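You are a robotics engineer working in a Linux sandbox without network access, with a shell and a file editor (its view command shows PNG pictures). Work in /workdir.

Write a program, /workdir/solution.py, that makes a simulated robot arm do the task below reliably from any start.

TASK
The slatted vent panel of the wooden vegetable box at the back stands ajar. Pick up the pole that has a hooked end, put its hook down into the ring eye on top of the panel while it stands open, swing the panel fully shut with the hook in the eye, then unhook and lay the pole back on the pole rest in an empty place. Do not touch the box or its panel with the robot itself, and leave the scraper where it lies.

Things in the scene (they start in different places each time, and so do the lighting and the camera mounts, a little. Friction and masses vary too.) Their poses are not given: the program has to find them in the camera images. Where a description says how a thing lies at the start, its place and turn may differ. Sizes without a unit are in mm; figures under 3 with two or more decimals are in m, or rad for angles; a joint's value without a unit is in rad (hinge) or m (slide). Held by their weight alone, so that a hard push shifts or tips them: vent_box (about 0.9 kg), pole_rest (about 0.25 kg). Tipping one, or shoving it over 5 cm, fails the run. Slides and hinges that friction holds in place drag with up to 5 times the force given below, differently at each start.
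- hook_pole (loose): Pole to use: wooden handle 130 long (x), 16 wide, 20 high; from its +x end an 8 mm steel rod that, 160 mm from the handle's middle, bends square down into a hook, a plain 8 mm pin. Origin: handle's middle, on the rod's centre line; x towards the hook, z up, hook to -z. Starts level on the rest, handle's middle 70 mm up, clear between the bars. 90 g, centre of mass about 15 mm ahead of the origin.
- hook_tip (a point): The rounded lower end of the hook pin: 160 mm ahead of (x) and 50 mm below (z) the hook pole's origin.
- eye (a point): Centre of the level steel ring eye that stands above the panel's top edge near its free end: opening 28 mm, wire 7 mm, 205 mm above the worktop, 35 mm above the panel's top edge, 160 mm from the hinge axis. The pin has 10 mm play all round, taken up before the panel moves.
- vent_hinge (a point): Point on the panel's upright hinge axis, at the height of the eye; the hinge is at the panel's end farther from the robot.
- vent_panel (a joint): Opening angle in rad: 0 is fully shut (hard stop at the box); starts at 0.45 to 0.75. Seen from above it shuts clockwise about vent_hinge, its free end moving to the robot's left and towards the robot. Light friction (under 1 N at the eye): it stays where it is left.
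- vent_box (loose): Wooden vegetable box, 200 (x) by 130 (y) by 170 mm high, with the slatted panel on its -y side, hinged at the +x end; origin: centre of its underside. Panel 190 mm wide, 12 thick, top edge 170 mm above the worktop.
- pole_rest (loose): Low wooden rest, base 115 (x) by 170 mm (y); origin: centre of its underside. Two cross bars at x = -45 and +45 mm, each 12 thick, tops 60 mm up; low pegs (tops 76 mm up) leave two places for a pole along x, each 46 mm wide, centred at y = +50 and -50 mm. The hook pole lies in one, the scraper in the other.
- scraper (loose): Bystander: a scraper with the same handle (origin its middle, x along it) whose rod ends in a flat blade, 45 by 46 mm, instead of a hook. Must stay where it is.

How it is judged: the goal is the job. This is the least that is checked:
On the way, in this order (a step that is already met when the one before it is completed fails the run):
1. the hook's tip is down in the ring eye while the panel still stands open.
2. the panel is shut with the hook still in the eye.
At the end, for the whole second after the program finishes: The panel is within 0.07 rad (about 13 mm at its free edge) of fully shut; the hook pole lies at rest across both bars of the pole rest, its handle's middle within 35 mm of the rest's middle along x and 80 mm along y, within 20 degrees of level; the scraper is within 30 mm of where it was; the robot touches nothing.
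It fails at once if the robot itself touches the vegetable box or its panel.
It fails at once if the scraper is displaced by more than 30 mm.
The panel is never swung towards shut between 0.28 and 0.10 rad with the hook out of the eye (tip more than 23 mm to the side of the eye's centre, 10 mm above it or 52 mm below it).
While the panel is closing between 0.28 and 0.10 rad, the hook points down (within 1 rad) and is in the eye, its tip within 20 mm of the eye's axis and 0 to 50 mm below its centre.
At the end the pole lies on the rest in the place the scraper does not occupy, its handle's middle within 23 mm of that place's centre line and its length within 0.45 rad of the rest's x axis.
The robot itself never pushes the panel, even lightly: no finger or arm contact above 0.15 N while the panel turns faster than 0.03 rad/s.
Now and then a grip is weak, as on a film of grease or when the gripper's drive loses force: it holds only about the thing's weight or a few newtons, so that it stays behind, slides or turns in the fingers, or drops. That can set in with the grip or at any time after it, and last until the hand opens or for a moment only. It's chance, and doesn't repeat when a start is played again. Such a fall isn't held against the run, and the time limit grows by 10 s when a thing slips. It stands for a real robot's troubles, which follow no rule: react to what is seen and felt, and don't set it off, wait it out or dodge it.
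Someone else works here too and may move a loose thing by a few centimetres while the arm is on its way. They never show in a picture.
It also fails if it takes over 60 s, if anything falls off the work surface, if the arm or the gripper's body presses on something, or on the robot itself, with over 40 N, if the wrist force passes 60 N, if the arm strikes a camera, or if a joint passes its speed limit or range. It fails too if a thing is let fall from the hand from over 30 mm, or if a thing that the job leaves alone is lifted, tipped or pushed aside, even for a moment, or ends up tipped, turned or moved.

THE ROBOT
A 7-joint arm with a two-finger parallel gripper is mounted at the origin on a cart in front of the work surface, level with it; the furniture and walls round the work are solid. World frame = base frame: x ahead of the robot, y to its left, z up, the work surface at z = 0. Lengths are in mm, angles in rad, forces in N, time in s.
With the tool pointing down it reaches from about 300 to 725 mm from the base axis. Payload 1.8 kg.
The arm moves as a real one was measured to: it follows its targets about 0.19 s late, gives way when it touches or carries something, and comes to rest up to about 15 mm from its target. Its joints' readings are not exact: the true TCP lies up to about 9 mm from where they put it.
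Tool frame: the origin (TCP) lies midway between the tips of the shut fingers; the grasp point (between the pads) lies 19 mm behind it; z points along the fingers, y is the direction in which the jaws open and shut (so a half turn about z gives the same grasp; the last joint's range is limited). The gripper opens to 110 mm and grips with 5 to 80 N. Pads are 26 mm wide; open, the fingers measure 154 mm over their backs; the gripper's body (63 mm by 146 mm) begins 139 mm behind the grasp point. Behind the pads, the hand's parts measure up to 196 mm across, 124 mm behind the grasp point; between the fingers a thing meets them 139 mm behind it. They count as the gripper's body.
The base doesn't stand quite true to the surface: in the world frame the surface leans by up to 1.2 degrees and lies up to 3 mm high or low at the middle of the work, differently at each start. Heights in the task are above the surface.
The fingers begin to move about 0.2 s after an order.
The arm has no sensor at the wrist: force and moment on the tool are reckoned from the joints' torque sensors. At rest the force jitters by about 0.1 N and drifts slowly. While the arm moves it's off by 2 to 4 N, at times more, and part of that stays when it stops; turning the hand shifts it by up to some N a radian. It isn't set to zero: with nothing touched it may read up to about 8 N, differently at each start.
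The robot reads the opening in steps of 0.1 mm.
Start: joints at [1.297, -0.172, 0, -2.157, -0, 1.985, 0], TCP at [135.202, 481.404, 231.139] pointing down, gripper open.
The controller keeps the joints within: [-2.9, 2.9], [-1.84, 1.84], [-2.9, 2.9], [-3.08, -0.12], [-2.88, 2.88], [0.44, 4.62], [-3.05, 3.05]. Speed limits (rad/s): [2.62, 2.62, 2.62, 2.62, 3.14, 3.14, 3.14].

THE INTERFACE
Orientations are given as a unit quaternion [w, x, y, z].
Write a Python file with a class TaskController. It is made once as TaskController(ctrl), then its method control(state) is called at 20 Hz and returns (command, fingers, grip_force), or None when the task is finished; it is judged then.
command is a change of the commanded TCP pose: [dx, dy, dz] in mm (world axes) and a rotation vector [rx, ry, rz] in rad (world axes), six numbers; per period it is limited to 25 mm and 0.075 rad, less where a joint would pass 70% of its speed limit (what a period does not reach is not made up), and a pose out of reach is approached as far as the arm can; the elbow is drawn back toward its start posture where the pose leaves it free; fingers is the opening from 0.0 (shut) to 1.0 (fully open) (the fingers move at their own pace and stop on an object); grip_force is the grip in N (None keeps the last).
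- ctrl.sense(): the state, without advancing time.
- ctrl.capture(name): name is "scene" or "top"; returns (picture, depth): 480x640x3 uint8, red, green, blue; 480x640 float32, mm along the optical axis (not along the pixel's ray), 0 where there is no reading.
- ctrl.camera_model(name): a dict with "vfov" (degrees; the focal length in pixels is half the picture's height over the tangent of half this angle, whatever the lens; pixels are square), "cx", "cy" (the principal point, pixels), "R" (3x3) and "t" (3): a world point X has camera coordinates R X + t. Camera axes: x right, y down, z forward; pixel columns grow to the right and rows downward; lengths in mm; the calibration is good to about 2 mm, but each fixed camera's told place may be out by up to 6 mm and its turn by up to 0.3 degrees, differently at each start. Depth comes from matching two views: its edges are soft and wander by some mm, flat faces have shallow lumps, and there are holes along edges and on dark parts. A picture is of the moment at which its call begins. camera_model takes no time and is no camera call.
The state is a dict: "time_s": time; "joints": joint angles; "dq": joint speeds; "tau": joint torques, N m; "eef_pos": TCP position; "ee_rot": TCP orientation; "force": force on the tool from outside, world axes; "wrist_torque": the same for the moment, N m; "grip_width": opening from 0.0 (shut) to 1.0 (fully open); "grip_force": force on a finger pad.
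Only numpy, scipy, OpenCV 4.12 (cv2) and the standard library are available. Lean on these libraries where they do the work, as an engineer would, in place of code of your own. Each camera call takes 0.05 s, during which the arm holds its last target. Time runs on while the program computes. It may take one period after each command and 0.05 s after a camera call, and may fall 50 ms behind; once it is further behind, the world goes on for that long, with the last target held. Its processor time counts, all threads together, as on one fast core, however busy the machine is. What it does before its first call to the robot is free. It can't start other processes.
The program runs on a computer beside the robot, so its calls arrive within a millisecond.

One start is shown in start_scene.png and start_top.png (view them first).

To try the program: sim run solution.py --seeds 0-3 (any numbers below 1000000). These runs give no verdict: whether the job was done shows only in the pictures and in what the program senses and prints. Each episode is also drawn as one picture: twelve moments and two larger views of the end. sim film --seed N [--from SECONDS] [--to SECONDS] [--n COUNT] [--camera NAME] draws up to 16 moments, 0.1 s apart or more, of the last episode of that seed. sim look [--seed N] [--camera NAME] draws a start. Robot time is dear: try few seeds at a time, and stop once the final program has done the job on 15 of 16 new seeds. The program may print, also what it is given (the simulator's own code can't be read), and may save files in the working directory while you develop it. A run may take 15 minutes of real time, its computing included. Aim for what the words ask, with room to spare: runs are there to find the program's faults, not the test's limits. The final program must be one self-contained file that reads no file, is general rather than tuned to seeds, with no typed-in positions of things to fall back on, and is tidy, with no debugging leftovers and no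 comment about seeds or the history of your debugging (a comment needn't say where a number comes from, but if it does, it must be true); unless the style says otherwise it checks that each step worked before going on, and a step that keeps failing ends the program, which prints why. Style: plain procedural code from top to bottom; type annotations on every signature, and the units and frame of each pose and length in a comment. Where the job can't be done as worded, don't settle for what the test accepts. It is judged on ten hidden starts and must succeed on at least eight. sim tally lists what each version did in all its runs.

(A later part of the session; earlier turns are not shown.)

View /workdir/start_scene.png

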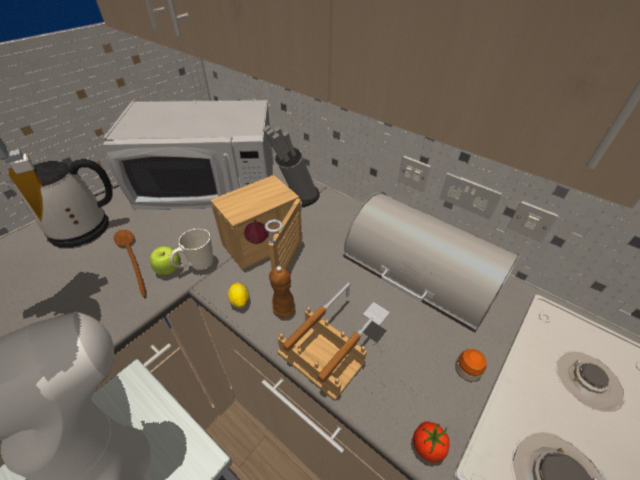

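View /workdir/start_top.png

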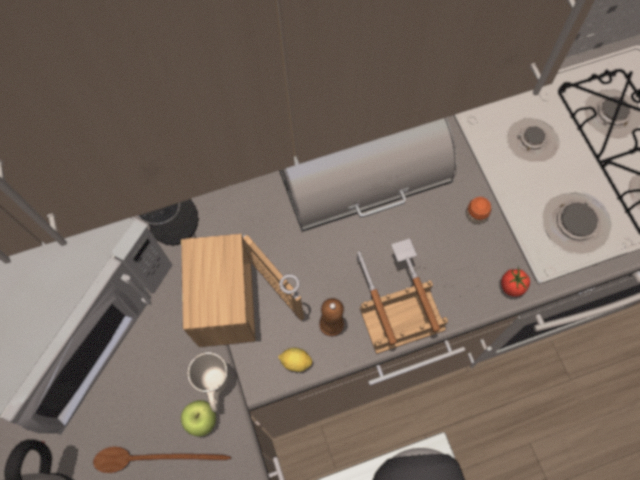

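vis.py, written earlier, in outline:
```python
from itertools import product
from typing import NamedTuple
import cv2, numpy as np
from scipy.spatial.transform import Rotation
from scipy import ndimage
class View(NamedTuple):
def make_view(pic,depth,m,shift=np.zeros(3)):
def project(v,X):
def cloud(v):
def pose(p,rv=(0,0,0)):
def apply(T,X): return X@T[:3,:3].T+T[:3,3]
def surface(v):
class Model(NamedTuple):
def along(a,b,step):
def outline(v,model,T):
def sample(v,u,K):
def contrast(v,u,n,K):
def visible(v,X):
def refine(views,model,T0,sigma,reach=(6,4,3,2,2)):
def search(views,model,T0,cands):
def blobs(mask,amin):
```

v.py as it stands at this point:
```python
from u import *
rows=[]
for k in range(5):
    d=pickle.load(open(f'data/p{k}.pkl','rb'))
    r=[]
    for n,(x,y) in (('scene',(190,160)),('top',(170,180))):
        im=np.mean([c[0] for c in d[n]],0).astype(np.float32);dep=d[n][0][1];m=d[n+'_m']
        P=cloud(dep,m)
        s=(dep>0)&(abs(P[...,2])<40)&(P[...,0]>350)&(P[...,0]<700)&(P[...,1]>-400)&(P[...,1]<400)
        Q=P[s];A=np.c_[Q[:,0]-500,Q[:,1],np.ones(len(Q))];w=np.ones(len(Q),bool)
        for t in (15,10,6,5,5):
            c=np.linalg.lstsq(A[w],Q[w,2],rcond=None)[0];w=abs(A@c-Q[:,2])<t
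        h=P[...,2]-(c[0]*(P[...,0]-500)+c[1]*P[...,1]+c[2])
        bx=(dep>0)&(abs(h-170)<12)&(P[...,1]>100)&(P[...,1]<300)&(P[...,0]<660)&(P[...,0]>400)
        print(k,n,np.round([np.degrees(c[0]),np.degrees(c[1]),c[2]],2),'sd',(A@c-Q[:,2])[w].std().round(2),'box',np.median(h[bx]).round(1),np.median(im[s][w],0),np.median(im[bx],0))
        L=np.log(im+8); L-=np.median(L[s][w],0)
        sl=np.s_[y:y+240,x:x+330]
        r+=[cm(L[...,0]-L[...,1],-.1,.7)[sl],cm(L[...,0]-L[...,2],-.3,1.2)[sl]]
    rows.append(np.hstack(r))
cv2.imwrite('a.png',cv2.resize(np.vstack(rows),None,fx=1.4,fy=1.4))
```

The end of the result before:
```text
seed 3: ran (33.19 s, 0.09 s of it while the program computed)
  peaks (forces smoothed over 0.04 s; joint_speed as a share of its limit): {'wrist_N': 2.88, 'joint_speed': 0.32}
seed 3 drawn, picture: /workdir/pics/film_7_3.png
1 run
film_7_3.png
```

```bash
cd /workdir; cat > v.py <<'E'
from vis import *
import pickle
np.set_printoptions(precision=1,suppress=True,linewidth=200)
log,shots=pickle.load(open('data/ex1.pkl','rb'))
for st,aim,d,f in log[::4]:
    R=Rotation.from_quat(st['ee_rot'],scalar_first=True).as_matrix()
    print('%.2f'%st['time_s'],aim[:3,3],st['eef_pos']-aim[:3,3],np.degrees(Rotation.from_matrix(R@aim[:3,:3].T).as_rotvec()),st['force'],'%.1f %.1f'%(st['grip_width']*110,st['grip_force']))
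ims=[]
for name,st,d in shots[1:10]:
    r=[]
    for n in ('scene','top'):
        v=make_view(*d[n]);T=pose(st['eef_pos'],Rotation.from_quat(st['ee_rot'],scalar_first=True).as_rotvec())
        u=project(v,apply(T,np.array([40,0,-30.])));im=cv2.getRectSubPix(d[n][0],(220,200),tuple(u))
        r.append(cv2.resize(im,None,fx=2,fy=2,interpolation=cv2.INTER_CUBIC))
    ims.append(np.vstack(r))
cv2.imwrite('a.png',np.vstack([np.hstack(ims[:4]),np.hstack(ims[4:8])])[...,::-1])
E
python3 v.py
```

View /workdir/a.png

View /workdir/pics/film_7_3.png

```text
0.00 [136.3 481.1 232.2] [-0.6  0.7 -0.2] [ 0.  -0.   0.1] [1.5 0.8 1.6] 109.9 0.0
0.30 [149.3 465.7 236.7] [-13.   16.   -4.7] [0.  0.  2.7] [0.8 1.1 1.6] 109.9 0.0
0.50 [175.4 434.6 245.9] [-28.   43.2 -12.5] [0.2 0.1 6.5] [-0.3 -0.4  0.4] 59.0 0.0
0.70 [209.6 393.7 257.8] [-35.5  61.1 -17.4] [0.3 0.5 8.7] [ 1.2  0.8 -0.2] 55.1 0.0
0.90 [246.9 349.1 270.9] [-36.3  65.4 -16.9] [0.3 0.6 9.6] [ 0.8  1.  -1.1] 55.0 0.0
1.10 [282.4 306.8 283.3] [-33.1  60.7 -14.3] [0.5 0.5 9.4] [0.8 0.6 0.7] 55.0 0.0
1.30 [311.  272.7 293.3] [-25.8  49.5 -10.9] [0.7 0.4 7.9] [ 2.1  1.  -0.3] 55.0 0.0
1.50 [327.7 252.8 299.2] [-13.9  32.   -7.8] [1.  0.2 5.3] [ 0.9 -1.3  0.7] 55.0 0.0
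1.70 [330.6 247.8 299.7] [-0.2 13.5 -4.6] [1.2 0.2 2.1] [ 0.5 -0.5  0.1] 55.0 0.0
1.90 [334.8 231.5 297.8] [ 0.6 22.4 -2.1] [1.2 0.1 1.8] [ 1.3 -0.5 -0.3] 55.0 0.0
2.10 [342.7 201.6 294.2] [-2.8 42.4  1.7] [0.9 0.3 2.1] [ 0.6  0.3 -1.1] 55.0 0.0
2.30 [353.4 160.7 289.3] [-3.6 57.4  5.3] [0.5 0.1 2.1] [0.4 0.6 0.7] 55.0 0.0
2.50 [366.2 111.5 283.4] [-4.4 65.1  7. ] [0.3 0.1 2.4] [1.6 1.  0.4] 55.0 0.0
2.70 [380.5  56.9 276.9] [-6.7 68.2  8.2] [0.2 0.3 2.7] [ 1.2 -0.3 -1.2] 55.0 0.0
2.90 [395.5  -0.4 270. ] [-11.3  68.7   9.3] [0.1 0.7 2.9] [ 2.3 -0.5  0.3] 55.0 0.0
3.10 [410.5 -57.7 263.1] [-17.5  68.2  11. ] [0.4 0.8 3. ] [ 1.7 -1.5  1.1] 55.0 0.0
3.30 [ 424.7 -112.3  256.6] [-21.5  67.9   9.2] [1.  0.2 2.9] [ 1.2 -1.1 -0.1] 55.0 0.0
3.50 [ 437.6 -161.4  250.7] [-22.3  63.3   7.5] [ 0.9 -0.2  2.8] [ 2.2 -1.8 -0.5] 55.0 0.0
3.70 [ 448.3 -202.3  245.8] [-21.1  50.9   7. ] [-0.  -0.2  2.5] [ 0.5 -0.9 -0.3] 55.0 0.0
3.90 [ 456.1 -232.3  242.2] [-18.6  38.8   5.9] [-0.3 -0.1  1.8] [ 1.5 -1.1  0. ] 55.0 0.0
4.10 [ 460.4 -248.6  240.3] [-14.3  23.6   3.7] [-0.4  0.2  1. ] [ 0.7 -1.2  1.8] 55.0 0.0
4.30 [ 460.9 -250.7  231.1] [-9.4  5.4  9.5] [-0.4  0.6 -0.1] [ 1.1 -1.2  0.4] 55.0 0.0
4.50 [ 460.9 -250.7  180. ] [-5. -1. 55.] [-0.6  0.6 -0.4] [-0.1 -1.8  3.3] 55.0 0.0
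4.70 [ 460.9 -250.7  128.9] [ 2.4 -2.2 71.1] [-0.8 -0.  -0.3] [ 1.  -1.3  2.9] 55.0 0.0
4.90 [ 460.9 -250.7  120. ] [ 0.3 -1.2 21.4] [-0.8  0.6 -0.2] [ 1.  -1.3 -1.5] 55.0 0.0
5.10 [ 460.9 -250.7  120. ] [-4.3 -1.3 -5.1] [-0.7  1.7 -0.3] [ 3.5 -1.7 -0.2] 55.0 0.0
5.30 [ 460.9 -250.7  120. ] [-3.5 -2.  -4.6] [-0.7  1.6 -0.3] [ 2.4 -0.4 -0.1] 55.0 0.0
5.50 [ 460.9 -250.7  120. ] [-2.  -2.  -3.2] [-0.5  1.1 -0.3] [ 2.2 -1.4 -0.6] 55.0 0.0
5.70 [ 460.9 -250.7  120. ] [ 0.8 -1.7 -0.4] [-0.2  0.4 -0.1] [ 2.4 -1.  -0.3] 55.0 0.0
5.90 [ 460.9 -250.7  120. ] [ 2.3 -1.6  2. ] [ 0. -0. -0.] [ 2.2 -1.3 -0.9] 55.0 0.0
6.20 [ 460.9 -250.7  118.1] [ 2.4 -0.8  3.8] [ 0.1 -0.2  0.1] [ 2.3 -0.9 -0. ] 55.0 0.0
6.40 [ 460.9 -250.7  105.1] [ 2.1 -0.3 15.2] [ 0.1 -0.2  0.1] [ 2.2 -0.9  1. ] 55.0 0.0
6.60 [ 460.9 -250.7   85.5] [ 1.5  1.2 28.2] [ 0.1 -0.6  0.1] [ 2.2 -0.4  2.8] 55.0 0.0
6.80 [ 460.9 -250.7   65.9] [ 0.1  2.8 31.7] [ 0.2 -0.9  0.1] [ 0.6 -1.4  0.7] 55.0 0.0
7.00 [ 460.9 -250.7   52.9] [-0.7  3.4 23.5] [ 0.2 -0.8  0.2] [ 0.9 -1.9  2.2] 55.0 0.0
7.20 [ 460.9 -250.7   51. ] [-1.1  3.4  9.1] [ 0.3 -0.6  0.2] [ 2.6 -1.2  0.9] 55.0 0.0
7.40 [ 460.9 -250.7   51. ] [-1.3  3.4  3.9] [ 0.3 -0.5  0.2] [ 1.1 -1.7  0.2] 55.0 0.0
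7.60 [ 460.9 -250.7   51. ] [-1.   3.4  3.8] [ 0.4 -0.6  0.1] [ 1.1 -2.   0.5] 55.0 0.0
7.80 [ 460.9 -250.7   51. ] [-0.9  3.7  3.7] [ 0.5 -0.6  0.1] [ 1.3 -1.9  0.4] 55.0 0.0
8.00 [ 460.9 -250.7   51. ] [-1.   3.9  3. ] [ 0.5 -0.6  0.1] [ 1.2 -1.5  0.5] 55.0 0.0
8.20 [ 460.9 -250.7   51. ] [-1.3  4.1  0.5] [ 0.6 -0.5  0.1] [ 1.3 -2.3  0.1] 55.0 0.0
8.50 [ 460.9 -250.7   51. ] [ 0.3  2.3 -1.3] [ 0.5 -0.3  0.3] [ 0.6 -1.4 -0.5] 55.0 0.0
8.70 [ 460.9 -250.7   51. ] [ 1.1  1.4 -1.4] [ 0.4 -0.3  0.4] [ 1.  -0.6 -0.7] 46.0 0.0
8.90 [ 460.9 -250.7   51. ] [ 1.4  1.  -1.3] [ 0.4 -0.3  0.4] [ 0.8 -0.1 -0.5] 13.8 40.0
9.10 [ 460.9 -250.7   51. ] [ 1.4  1.  -1.4] [ 0.4 -0.3  0.5] [ 0.9  0.1 -0. ] 13.8 40.0
9.30 [ 460.9 -250.7   51. ] [ 1.4  1.  -1.4] [ 0.4 -0.4  0.5] [0.5 0.2 0.2] 13.8 40.0
9.50 [ 460.9 -250.7   51. ] [ 1.5  0.9 -1.4] [ 0.4 -0.4  0.6] [ 0.5 -0.   0.3] 13.8 40.0
9.80 [ 460.9 -250.7   53.3] [ 1.5  0.9 -3.6] [ 0.4 -0.4  0.6] [0.4 0.1 0.5] 13.8 40.0
10.00 [ 460.9 -250.7   67.9] [  1.8   0.7 -18. ] [ 0.4 -0.4  0.6] [ 0.7  0.1 -1.3] 13.8 40.0
10.20 [ 460.9 -250.7   88.2] [  7.   -2.2 -33.6] [ 0.  -0.9  0.7] [ 1.  -1.6 -2.1] 13.8 40.0
10.40 [ 460.9 -250.7  105.1] [ 10.7  -3.9 -34.5] [-0.1 -1.1  0.7] [ 1.1 -0.3 -3. ] 13.8 40.0
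10.60 [ 460.9 -250.7  110. ] [ 12.   -4.2 -18.4] [-0.1 -1.3  0.7] [ 1.3 -0.7 -1.6] 13.8 40.0
10.80 [ 460.9 -250.7  110. ] [12.  -4.2 -7.9] [-0.2 -1.5  0.7] [ 1.9 -1.7 -1.1] 13.8 40.0
11.00 [ 460.9 -250.7  110. ] [11.7 -4.1 -7.5] [-0.2 -1.5  0.7] [ 1.7 -1.3 -1.1] 13.8 40.0
11.20 [ 460.9 -250.7  110. ] [10.2 -3.6 -8. ] [-0.1 -1.2  0.6] [ 2.3 -1.5 -0.9] 13.8 40.0
11.40 [ 460.9 -250.7  110. ] [ 4.4 -1.4 -7. ] [ 0.1 -0.3  0.3] [ 1.7 -1.7 -1.9] 13.8 40.0
11.60 [ 460.9 -250.7  110. ] [ 0.7 -0.  -1.7] [0.1 0.1 0. ] [ 1.1 -1.2 -1.8] 13.8 40.0
11.80 [ 460.9 -250.7  111.8] [-0.  -0.   1.1] [ 0.   0.1 -0.1] [ 1.1 -1.6 -2.1] 13.8 40.0
12.10 [ 460.9 -250.7  147.1] [ -0.5  -0.  -33. ] [ 0.   0.1 -0.1] [ 1.7 -1.5 -3.3] 13.8 40.0
12.30 [ 460.9 -250.7  204.9] [ -3.4   2.  -70.4] [ 0.4  0.7 -0. ] [ 0.7 -1.5 -4.4] 13.8 40.0
12.50 [ 460.9 -250.7  255.2] [ -2.3   2.1 -63.4] [0.5 0.7 0.1] [ 1.6 -1.2 -2.2] 13.8 40.0
12.70 [ 460.6 -249.9  270. ] [ -2.1   1.3 -16.6] [ 0.2 -0.   0.1] [ 0.4 -1.8 -0.2] 13.8 40.0
12.90 [ 454.1 -230.8  269.4] [  4.7 -17.5  10.8] [-0.1 -0.6  0.4] [ 0.9 -0.9 -0.8] 13.8 40.0
13.10 [ 440.9 -192.   268.3] [ 16.9 -45.8   8.8] [0.1 0.  0.8] [ 1.9 -2.7 -0.7] 13.8 40.0
13.30 [ 423.4 -140.7  266.8] [ 26.8 -66.2   5.7] [0.1 0.9 1.2] [ 2.1 -2.1 -1.5] 13.8 40.0
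13.50 [404.1 -84.1 265.1] [ 30.5 -73.7   8.2] [-0.5  1.5  1.7] [ 2.7 -2.1 -0.4] 13.8 40.0
13.70 [385.4 -29.3 263.5] [ 29.4 -68.9  10.8] [-0.6  1.6  1.9] [ 2.7 -2.2 -0.6] 13.8 40.0
13.90 [369.7  16.6 262.1] [ 23.8 -57.   11.1] [-0.7  1.6  1.8] [ 0.3 -1.3 -1.7] 13.8 40.0
14.10 [359.6  46.5 261.2] [ 15.2 -38.8  10.2] [-0.9  1.4  1.4] [ 2.  -1.  -0.8] 13.8 40.0
14.30 [357.  54. 261.] [  4.7 -14.7   9.2] [-1.1  1.1  0.8] [ 1.6 -1.1 -1.5] 13.8 40.0
14.50 [357.  54. 261.] [-0.7 -3.5  8.5] [-1.2  0.9  0.4] [ 1.  -1.2 -1.2] 13.8 40.0
14.70 [357.  54. 261.] [-2.  -1.7  8.1] [-0.7  1.   0.1] [ 0.1 -1.1 -1.4] 13.8 40.0
14.90 [357.  54. 261.] [-3.2  0.2  7.9] [-0.   1.1 -0.1] [ 0.6 -2.1 -1.2] 13.8 40.0
15.10 [357.  54. 261.] [-6.8  2.4  4.4] [ 0.5  1.5 -0.1] [ 0.9 -3.  -1. ] 13.8 40.0
15.30 [357.  54. 261.] [-5.2  1.9  0.2] [ 0.4  1.1 -0.1] [ 1.1 -1.3  0. ] 13.8 40.0
15.50 [357.2  54.8 261. ] [-2.  -0.3 -1.9] [0.1 0.4 0.3] [ 1.8 -1.5 -1.3] 13.8 40.0
15.80 [360.4  70.8 261. ] [ -3.4 -16.   -1.6] [ 0.  -0.   6.1] [ 2.6 -2.4  0.5] 13.8 40.0
16.00 [365.3  94.8 261. ] [ -7.4 -32.7  -1.6] [-0.4 -0.3 10.6] [ 1.9 -3.2 -1.2] 13.8 40.0
16.20 [368.5 110.8 261. ] [ -9.3 -31.   -3. ] [-1.7 -0.6  8.6] [ 1.3 -2.1 -0.4] 13.8 40.0
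16.40 [368.7 111.6 261. ] [ -6.7 -14.1  -3.2] [-2.3 -0.8  2.5] [ 1.  -2.1 -0.2] 13.8 40.0
16.60 [368.7 111.6 261. ] [-5.1 -8.6 -3.8] [-2.1 -0.6  0.6] [ 0.1 -1.7 -2. ] 13.8 40.0
16.80 [368.7 111.6 261. ] [-5.2 -6.8 -4.1] [-1.6 -0.4  0.1] [-0.4 -3.1 -1.9] 13.8 40.0
17.00 [368.7 111.6 261. ] [-4.1 -3.9 -2.5] [-0.8 -0.3 -0. ] [ 0.4 -1.8 -1. ] 13.8 40.0
17.20 [368.7 111.6 261. ] [-0.9 -0.4 -0.1] [-0.  -0.3 -0.1] [ 1.7 -1.  -0.3] 13.8 40.0
17.40 [368.7 111.6 261. ] [1.2 2.6 0.5] [ 0.6 -0.1 -0.1] [-0.  -1.2  0.1] 13.8 40.0
17.70 [372.6 117.4 261. ] [-2.4 -2.3 -0.4] [0.6 0.2 2.6] [ 1.1 -1.4 -0.4] 13.8 40.0
17.90 [385.3 135.9 261. ] [-13.9 -17.9   0.2] [0.7 0.1 8.9] [ 0.9 -3.2 -0.6] 13.8 40.0
18.10 [398.  154.4 261. ] [-17.3 -24.    1.9] [ 0.4 -0.1 10.3] [-0.1 -2.8  0.2] 13.8 40.0
18.30 [401.9 160.2 261. ] [ -8.6 -10.6   1.6] [ 0.1 -0.1  4.9] [ 2.2 -1.5 -1.2] 13.8 40.0
18.50 [401.9 160.2 261. ] [-1.5  1.  -0.2] [0.3 0.3 1. ] [ 1.3 -3.8 -1.3] 13.8 40.0
18.70 [401.9 160.2 261. ] [ 0.2  2.6 -0.9] [0.3 0.5 0.2] [ 0.5 -1.9 -1.2] 13.8 40.0
18.90 [401.9 160.2 261. ] [ 0.4  2.  -0.3] [ 0.3  0.5 -0. ] [ 0.9 -1.8 -1.2] 13.8 40.0
19.10 [401.9 160.2 261. ] [0.7 1.1 0.2] [ 0.1  0.4 -0.1] [ 1.  -1.7 -1.3] 13.8 40.0
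19.30 [401.9 160.2 261. ] [0.8 0.6 0.7] [-0.   0.3 -0. ] [ 0.4 -1.8 -0.7] 13.8 40.0
19.50 [401.8 159.9 261. ] [1.3 0.8 1.2] [-0.1  0.1 -0.1] [ 0.3 -2.4 -0.9] 13.8 40.0
19.80 [400.7 154.3 261. ] [2.7 6.3 1.7] [-0.1  0.1 -2.4] [ 0.4 -2.  -1.1] 13.8 40.0
20.00 [398.3 142.4 261. ] [ 6.1 15.2  2. ] [-0.2 -0.  -6.4] [0.7 0.3 0.6] 13.8 40.0
20.20 [394.9 125.7 261. ] [10.2 21.9  1. ] [-0.2  0.1 -9.3] [ 0.2 -1.8  0. ] 13.8 40.0
20.40 [390.8 105.7 261. ] [13.3 25.2  0.6] [ -0.1   0.1 -11.3] [ 1.7 -0.3 -1.2] 13.8 40.0
20.60 [386.4  83.8 261. ] [15.3 26.8  1. ] [  0.2  -0.1 -12.6] [ 1.7 -1.3 -0.9] 13.8 40.0
20.80 [381.9  61.6 261. ] [16.8 26.9  1.3] [  0.4  -0.3 -13. ] [ 1.7 -0.5 -1.8] 13.8 40.0
21.00 [377.6  40.5 261. ] [18.2 25.5  1.3] [  0.7  -0.6 -12.6] [ 1.9 -0.6 -0.9] 13.8 40.0
21.20 [373.9  22.  261. ] [19.2 22.6  1.1] [  1.   -0.8 -11.5] [ 2.8 -0.3 -0.6] 13.8 40.0
21.40 [370.9   7.5 261. ] [19.  19.1  1. ] [ 1.2 -1.  -9.6] [ 3.  -1.7 -1. ] 13.8 40.0
21.60 [369.1  -1.5 261. ] [17.4 15.   1.1] [ 1.5 -0.9 -6.7] [ 1.1 -0.6 -0.7] 13.8 40.0
21.80 [368.7  -3.6 261. ] [15.7  9.   1.3] [ 1.6 -1.  -3.3] [2.7 0.1 0.2] 13.8 40.0
22.00 [368.7  -3.6 261. ] [14.9  4.1  1.1] [ 1.6 -1.  -1.6] [ 2.2 -0.  -1.1] 13.8 40.0
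22.20 [368.7  -3.6 261. ] [14.5  1.3  1. ] [ 1.3 -1.  -1.2] [ 1.9 -0.2 -0.5] 13.8 40.0
22.40 [368.7  -3.6 261. ] [13.3 -0.6  0.9] [ 0.7 -1.  -0.9] [ 1.9  0.4 -0.3] 13.8 40.0
22.60 [368.7  -3.6 261. ] [ 6.7 -1.5 -0.2] [-0.  -0.3 -0.3] [ 2.3 -1.3 -0.6] 13.8 40.0
22.80 [368.7  -3.6 261. ] [ 0.7 -1.9 -0.3] [-0.5  0.1  0.1] [ 2.8 -0.1 -0.9] 13.8 40.0
23.00 [369.1  -4.7 261. ] [-2.3 -0.2  0.1] [-0.4  0.   0.3] [ 3.7 -0.8 -0.7] 13.8 40.0
23.30 [377.6 -27.5 261.9] [-11.5  22.   -0.5] [-0.2  0.   1.7] [ 4.4  0.6 -1. ] 13.8 40.0
23.50 [394.2 -72.  263.5] [-28.3  52.5  -2.2] [-0.   0.   3.5] [ 1.8  1.1 -1.6] 13.8 40.0
23.70 [ 414.8 -127.2  265.5] [-42.8  72.9  -1.9] [ 1.  -0.   4.5] [ 0.2  1.5 -0.7] 13.8 40.0
23.90 [ 435.4 -182.4  267.5] [-45.6  76.5   0.2] [ 1.6 -0.5  4.5] [ 0.9 -0.3 -0.6] 13.8 40.0
24.10 [ 452.  -226.8  269.1] [-42.4  63.6   0.8] [ 1.3 -0.6  3.8] [ 1.8 -0.2 -1.3] 13.8 40.0
24.30 [ 460.5 -249.7  270. ] [-34.7  35.2   0.7] [ 0.3 -0.   2.3] [ 1.1 -0.5 -0.7] 13.8 40.0
24.50 [ 460.9 -250.7  256.7] [-21.9   6.7  12.8] [-0.   0.3  0.6] [ 2.6 -2.  -0.6] 13.8 40.0
24.70 [ 460.9 -250.7  209.5] [-17.4   0.3  51.7] [0.1 0.7 0.2] [ 1.1 -1.7  1.5] 13.8 40.0
24.90 [ 460.9 -250.7  150.5] [-11.1  -0.7  76.6] [-0.1  0.4  0.2] [ 2.  -0.8  2.1] 13.8 40.0
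25.10 [ 460.9 -250.7  103.3] [-11.   -0.3  62.9] [-0.1  0.5  0.3] [ 0.4 -1.   0.2] 13.8 40.0
25.30 [ 460.9 -250.7   90. ] [-14.7   1.2  21.2] [0.1 1.1 0.3] [ 2.3 -2.1 -1.6] 13.8 40.0
25.50 [ 460.9 -250.7   90. ] [-17.3   1.8  -2.6] [0.3 1.7 0.3] [ 2.  -1.2 -1.5] 13.8 40.0
25.70 [ 460.9 -250.7   90. ] [-16.5   1.2  -3. ] [0.3 1.5 0.3] [ 1.4 -1.6 -0.4] 13.8 40.0
25.90 [ 460.9 -250.7   90. ] [-14.8   1.1  -2.7] [0.3 1.3 0.2] [ 0.7 -1.8 -0.1] 13.8 40.0
26.10 [ 460.9 -250.7   90. ] [-7.4  1.6  0. ] [0.1 0.4 0.2] [ 1.2 -0.2 -1.6] 13.8 40.0
26.30 [ 460.9 -250.7   90. ] [-1.2  2.   3.4] [ 0.  -0.3  0.3] [ 0.4 -0.8 -1.8] 13.8 40.0
26.50 [ 460.9 -250.7   89.8] [0.5 1.5 4.6] [ 0.  -0.5  0.3] [ 1.  -0.3 -1.1] 13.8 40.0
26.80 [ 460.9 -250.7   85.3] [0.3 0.4 6.5] [ 0.1 -0.3  0.2] [ 1.5 -1.6 -0.6] 13.8 40.0
27.00 [ 460.9 -250.7   76.8] [ 1.1  0.  12.2] [ 0.  -0.3  0.2] [ 2.1 -1.2  0.1] 13.8 40.0
27.20 [ 460.9 -250.7   66.7] [ 2.6 -1.  15.8] [-0.  -0.3  0.2] [ 1.8 -2.  -0.3] 13.8 40.0
27.40 [ 460.9 -250.7   57.6] [ 4.1 -1.9 15.2] [-0.1 -0.3  0.1] [ 1.4 -1.6 -0.5] 13.8 40.0
27.60 [ 460.9 -250.7   51.8] [ 5.  -2.4 10.9] [-0.1 -0.2  0. ] [ 1.5 -1.6 -1.2] 13.8 40.0
27.80 [ 460.9 -250.7   51. ] [ 4.9 -2.4  4.6] [-0.  -0.1  0. ] [ 1.1 -2.4 -0.9] 13.8 40.0
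28.00 [ 460.9 -250.7   51. ] [ 4.9 -2.3  2.5] [ 0.  -0.1 -0. ] [ 1.6 -3.4  0.3] 13.8 40.0
28.20 [ 460.9 -250.7   51. ] [ 5.2 -2.2  2.5] [ 0.1 -0.1 -0. ] [ 1.2 -3.2  0.3] 13.8 40.0
28.40 [ 460.9 -250.7   51. ] [ 5.  -1.9  2.2] [ 0.1 -0.1 -0. ] [ 1.7 -3.   0.3] 13.8 40.0
28.60 [ 460.9 -250.7   51. ] [ 3.2 -0.9 -0.2] [ 0.2 -0.1 -0. ] [ 2.6 -2.  -0.3] 13.8 40.0
28.80 [ 460.9 -250.7   51. ] [ 2.4 -0.4 -1.3] [ 0.2 -0.1 -0. ] [ 2.1 -1.2  1.7] 13.8 40.0
29.00 [ 460.9 -250.7   51. ] [ 2.4 -0.3 -1.3] [ 0.2 -0.1 -0.1] [ 2.5 -1.4  1.4] 13.8 40.0
29.20 [ 460.9 -250.7   51. ] [ 2.3 -0.2 -1.4] [ 0.2 -0.2 -0.1] [ 2.5 -1.3  0.6] 22.9 0.0
29.40 [ 460.9 -250.7   51. ] [ 1.5  0.8 -2.2] [ 0.3 -0.1 -0. ] [ 2.  -1.4  1.2] 54.4 0.0
29.60 [ 460.9 -250.7   51. ] [ 1.4  1.  -2.4] [ 0.4 -0.1 -0. ] [ 2.6 -1.5  1. ] 55.0 0.0
29.80 [ 460.9 -250.7   51. ] [ 1.4  1.1 -2.4] [ 0.4 -0.1 -0.1] [ 2.4 -1.3  1.4] 55.0 0.0
30.00 [ 460.9 -250.7   61.4] [  1.5   1.2 -12.8] [ 0.4 -0.1 -0.1] [ 2.7 -1.4  1.5] 55.0 0.0
30.20 [ 460.9 -250.7  118.6] [  3.6   0.4 -65.7] [ 0.2 -0.6 -0. ] [ 1.5 -1.1 -2. ] 55.0 0.0
30.40 [ 460.9 -250.7  167.2] [  5.8   1.2 -75.6] [ 0.4 -0.9  0. ] [ 0.6 -1.3 -1.1] 55.0 0.0
30.60 [ 460.9 -250.7  170. ] [  9.2   1.2 -14.5] [ 0.3 -1.9  0.1] [ 2.4 -0.2  1.6] 55.0 0.0
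30.80 [ 460.9 -250.7  170. ] [8.8 1.4 7.1] [ 0.  -2.7  0.1] [ 1.3 -0.3  1.3] 55.0 0.0
31.00 [ 460.9 -250.7  170. ] [6.9 2.4 3.2] [ 0.2 -2.3  0.1] [ 2.  -0.9  1.5] 55.0 0.0
31.20 [ 460.9 -250.7  170. ] [ 3.4  2.7 -0.4] [ 0.3 -1.5  0.3] [ 2.7 -1.2  1.7] 55.0 0.0
31.40 [ 460.9 -250.7  170. ] [-2.   2.6 -3.2] [ 0.2 -0.5  0.4] [ 2.2 -0.6  0.2] 55.0 0.0
31.60 [ 460.9 -250.7  170. ] [-3.6  1.8 -2.7] [0.1 0.1 0.3] [ 1.9 -0.9  0.4] 55.0 0.0
```

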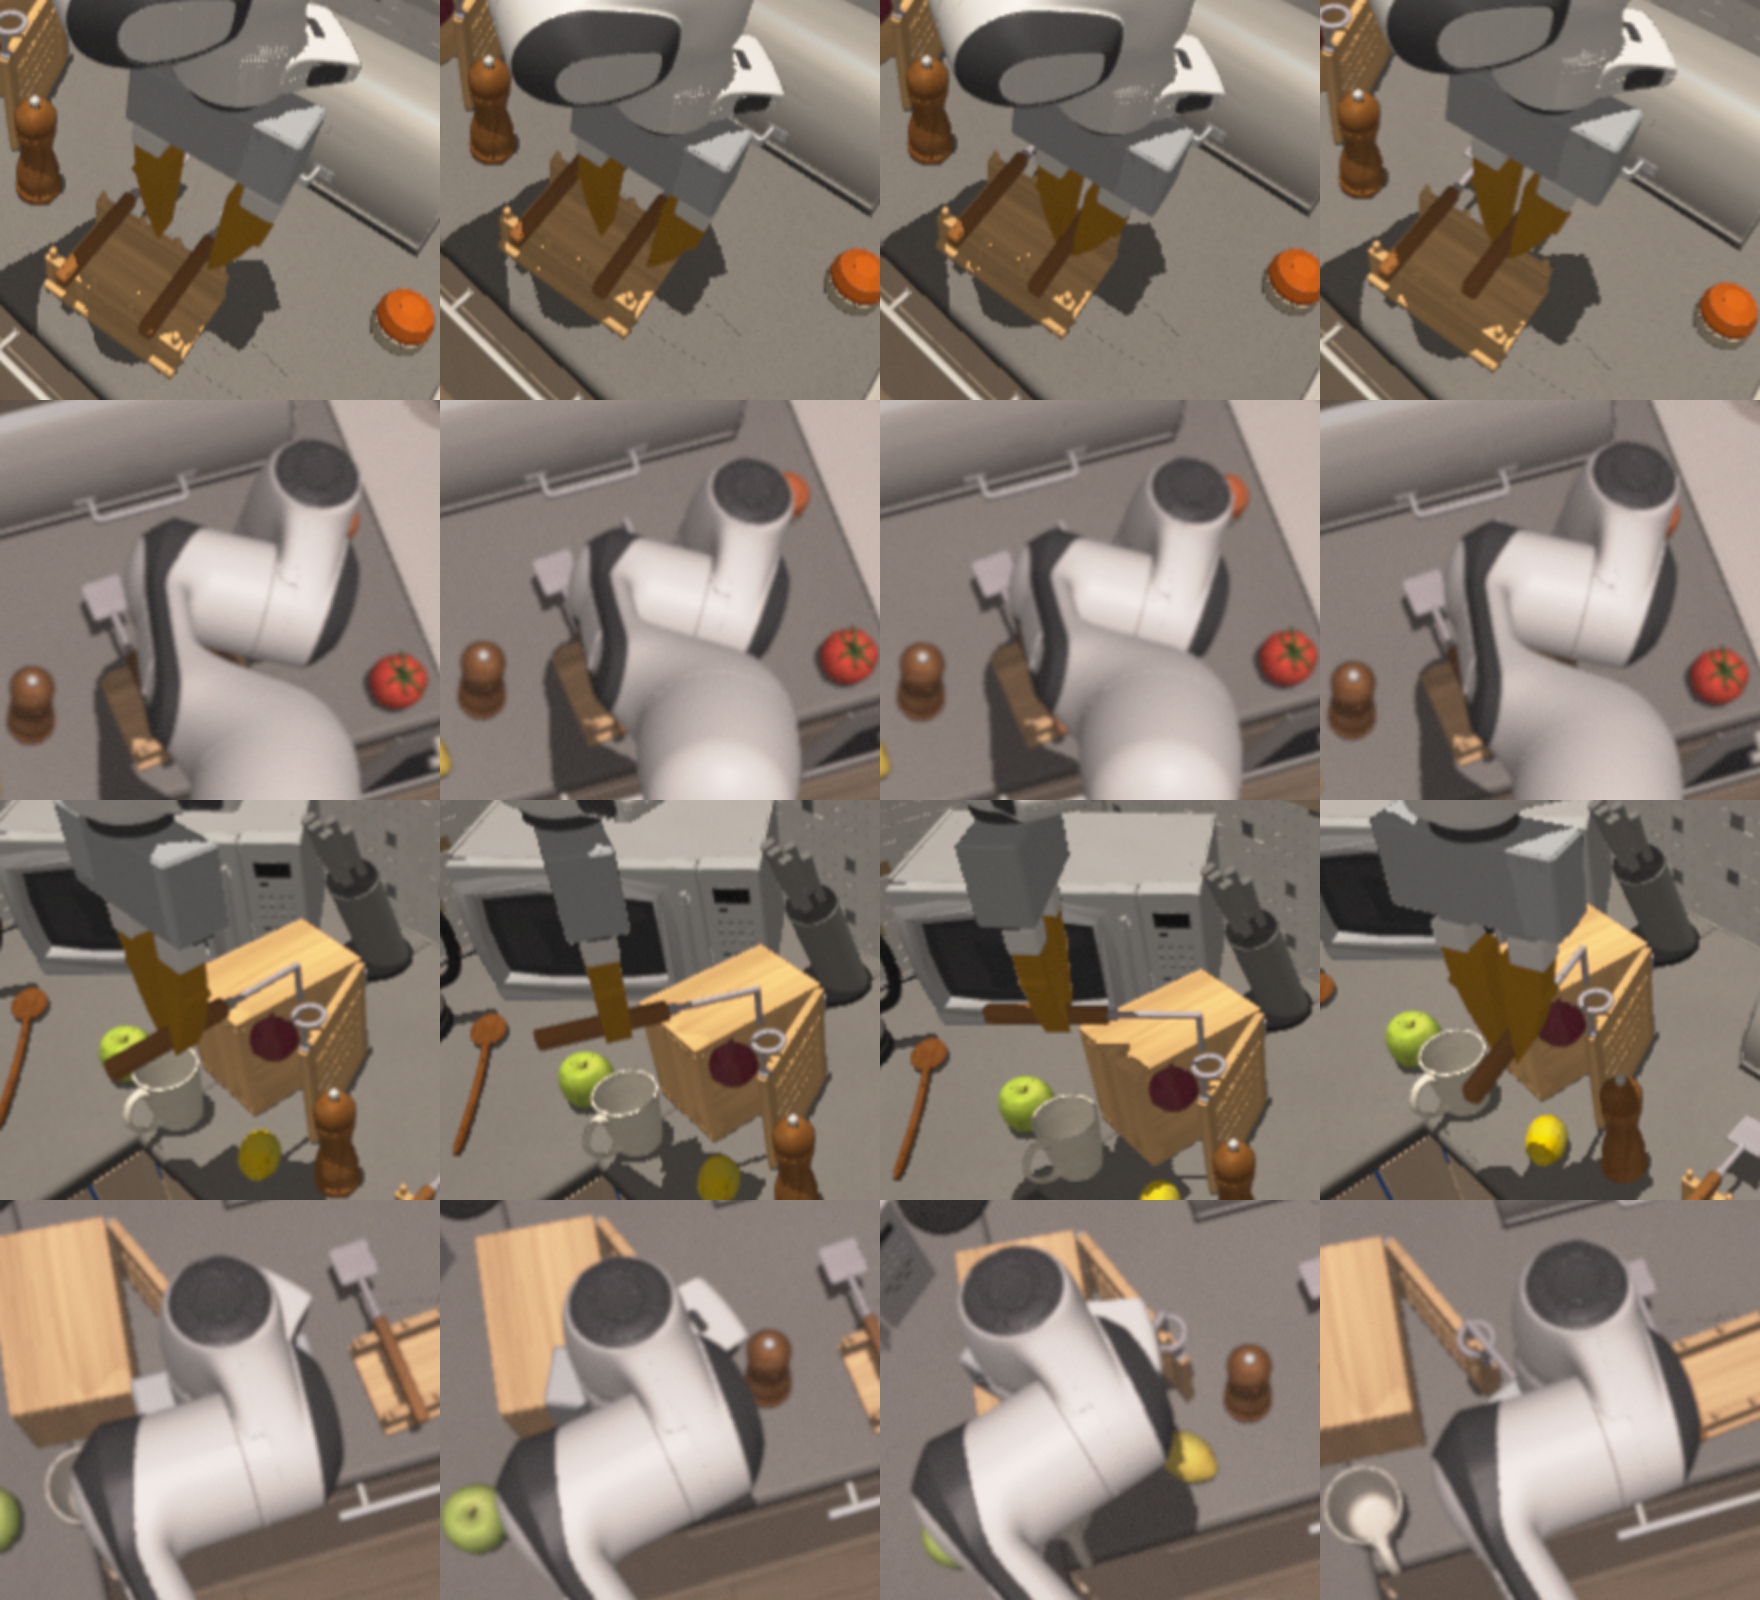

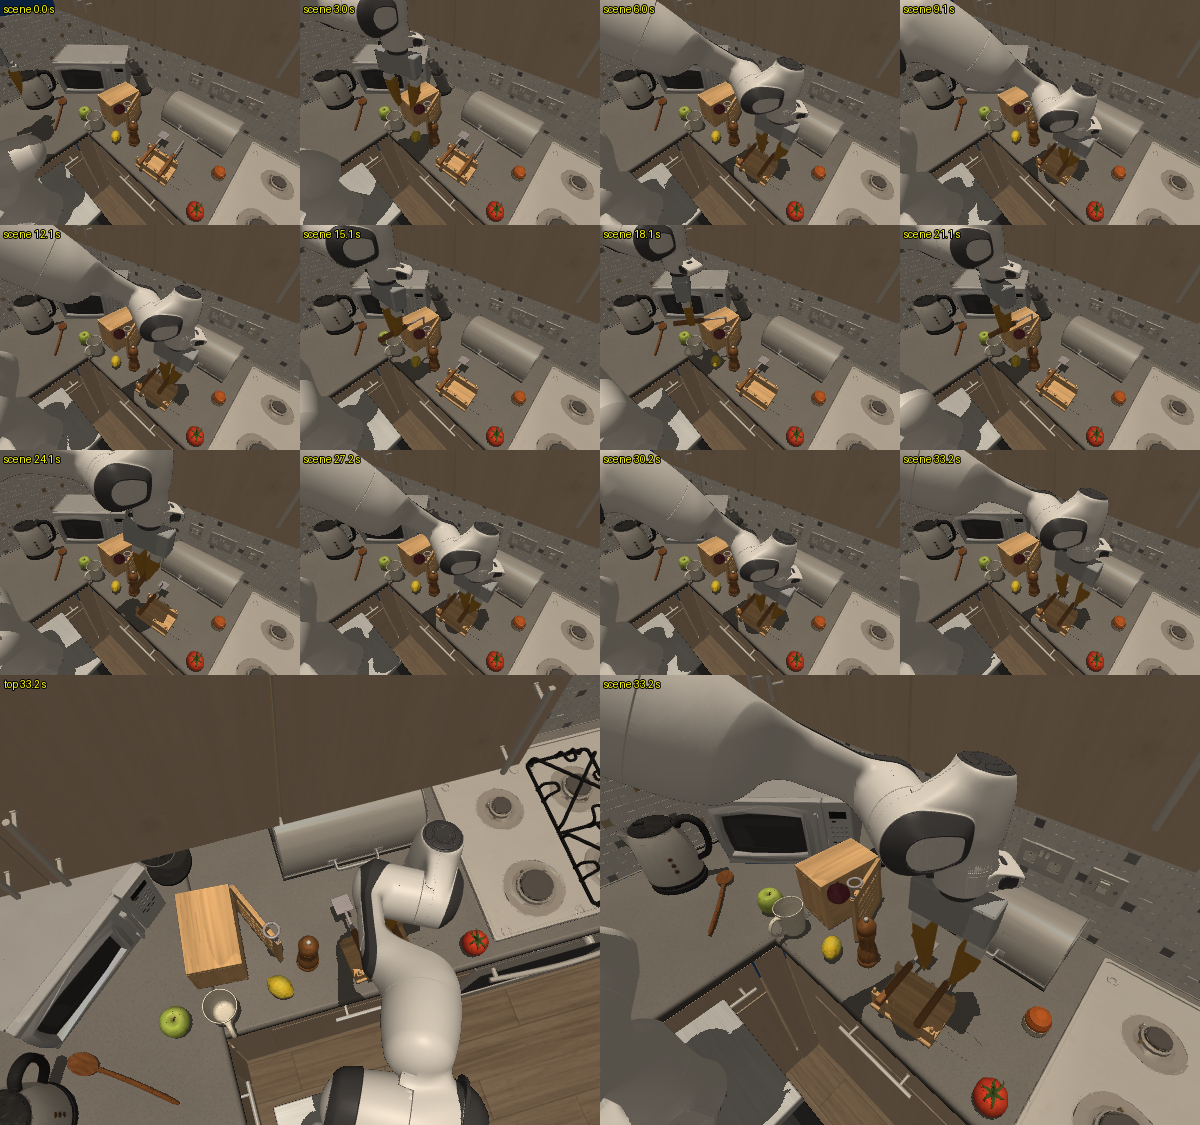

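```bash
cd /workdir; cat > arm.py <<'E'
import numpy as np
from scipy.spatial.transform import Rotation as Ro
DH=[(0,333,0),(0,0,-np.pi/2),(0,316,np.pi/2),(82.5,0,np.pi/2),(-82.5,384,-np.pi/2),(0,0,np.pi/2),(88,0,np.pi/2)]
def frames(q):
    T=np.eye(4);F=[]
    for (a,d,al),th in zip(DH,q):
        ca,sa,c,s=np.cos(al),np.sin(al),np.cos(th),np.sin(th)
        T=T@np.array([[c,-s,0,a],[s*ca,c*ca,-sa,-d*sa],[s*sa,c*sa,ca,d*ca],[0,0,0,1]]);F.append(T)
    return F
def jac(q,p):
    F=frames(q);return np.array([np.r_[np.cross(f[:3,2],p-f[:3,3]),f[:3,2]] for f in F]).T
def tcp(st):
    T=np.eye(4);T[:3,:3]=Ro.from_quat(st['ee_rot'],scalar_first=True).as_matrix();T[:3,3]=st['eef_pos'];return T
def diff(A,B): return np.r_[A[:3,3]-B[:3,3],Ro.from_matrix(A[:3,:3]@B[:3,:3].T).as_rotvec()]
def step(T,d):
    N=T.copy();N[:3,3]+=d[:3];N[:3,:3]=Ro.from_rotvec(d[3:]).as_matrix()@T[:3,:3];return N
def plot(series,name,w=1800,h=170):
    import cv2
    rows=[]
    for title,t,ys in series:
        im=np.full((h,w,3),255,np.uint8);m=max(np.abs(y).max() for y in ys)+1e-9
        cv2.line(im,(0,h//2),(w,h//2),(200,200,200))
        for s in range(int(t[0])+1,int(t[-1])+1):
            x=int((s-t[0])/(t[-1]-t[0])*w);cv2.line(im,(x,0),(x,h),(235,235,235));cv2.putText(im,str(s),(x,h-3),0,.35,(0,0,0))
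        for y,c in zip(ys,[(0,0,255),(0,160,0),(255,0,0),(0,0,0)]):
            cv2.polylines(im,[np.c_[(t-t[0])/(t[-1]-t[0])*w,h/2-y/m*(h/2-4)].astype(np.int32)],False,c)
        cv2.putText(im,f'{title} max {m:.3g}',(2,12),0,.45,(0,0,0));cv2.line(im,(0,h-1),(w,h-1),(0,0,0));rows.append(im)
    cv2.imwrite(name,np.vstack(rows))
E
cat > v.py <<'E'
from arm import *
import pickle
np.set_printoptions(precision=3,suppress=True,linewidth=200)
log,shots=pickle.load(open('data/ex1.pkl','rb'))
for i in (0,100,300): print(np.linalg.inv(frames(log[i][0]['joints'])[-1])@tcp(log[i][0]),log[i][0]['joints'])
TOOL=np.linalg.inv(frames(log[0][0]['joints'])[-1])@tcp(log[0][0])
q0=np.array([1.297, -0.172, 0, -2.157, -0, 1.985, 0]);C=frames(q0)@TOOL if 0 else frames(q0)[-1]@TOOL
Q=[];QC=[];t=[];qc=q0.copy()
for st,aim,d,f in log:
    C=step(C,d);q=st['joints'];qc[2]=q[2]
    for _ in range(4):
        T=frames(qc)[-1]@TOOL;J=jac(qc,T[:3,3]);k=[0,1,3,4,5,6];qc[k]+=np.linalg.solve(J[:,k],diff(C,T))
    Q.append(q);QC.append(qc.copy());t.append(st['time_s'])
Q,QC,t=map(np.array,(Q,QC,t))
lag=np.array([np.interp(t-.19,t,QC[:,j]) for j in range(7)]).T
V=np.array([l[0]['dq'] for l in log])
plot([(f'j{j+1}',t,[(lag-Q)[:,j] if j!=2 else Q[:,2],V[:,j]*.03]) for j in range(7)],'a.png',h=200)
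E
python3 v.py
```

View /workdir/a.png

```text
[[  1.    0.   -0.   -0. ]
 [  0.    1.   -0.   -0. ]
 [  0.    0.    1.  348.3]
 [  0.    0.    0.    1. ]] [ 1.297 -0.173 -0.001 -2.156  0.     1.985  0.   ]
[[  1.   -0.    0.    0. ]
 [ -0.    1.   -0.   -0. ]
 [ -0.    0.    1.  348.3]
 [  0.    0.    0.    1. ]] [-0.052  0.035 -0.441 -2.23  -0.013  2.241 -0.585]
[[  1.    0.   -0.   -0. ]
 [ -0.    1.   -0.   -0. ]
 [  0.    0.    1.  348.3]
 [  0.    0.    0.    1. ]] [-0.061 -0.636  0.173 -2.482  0.109  1.845  0.049]
```

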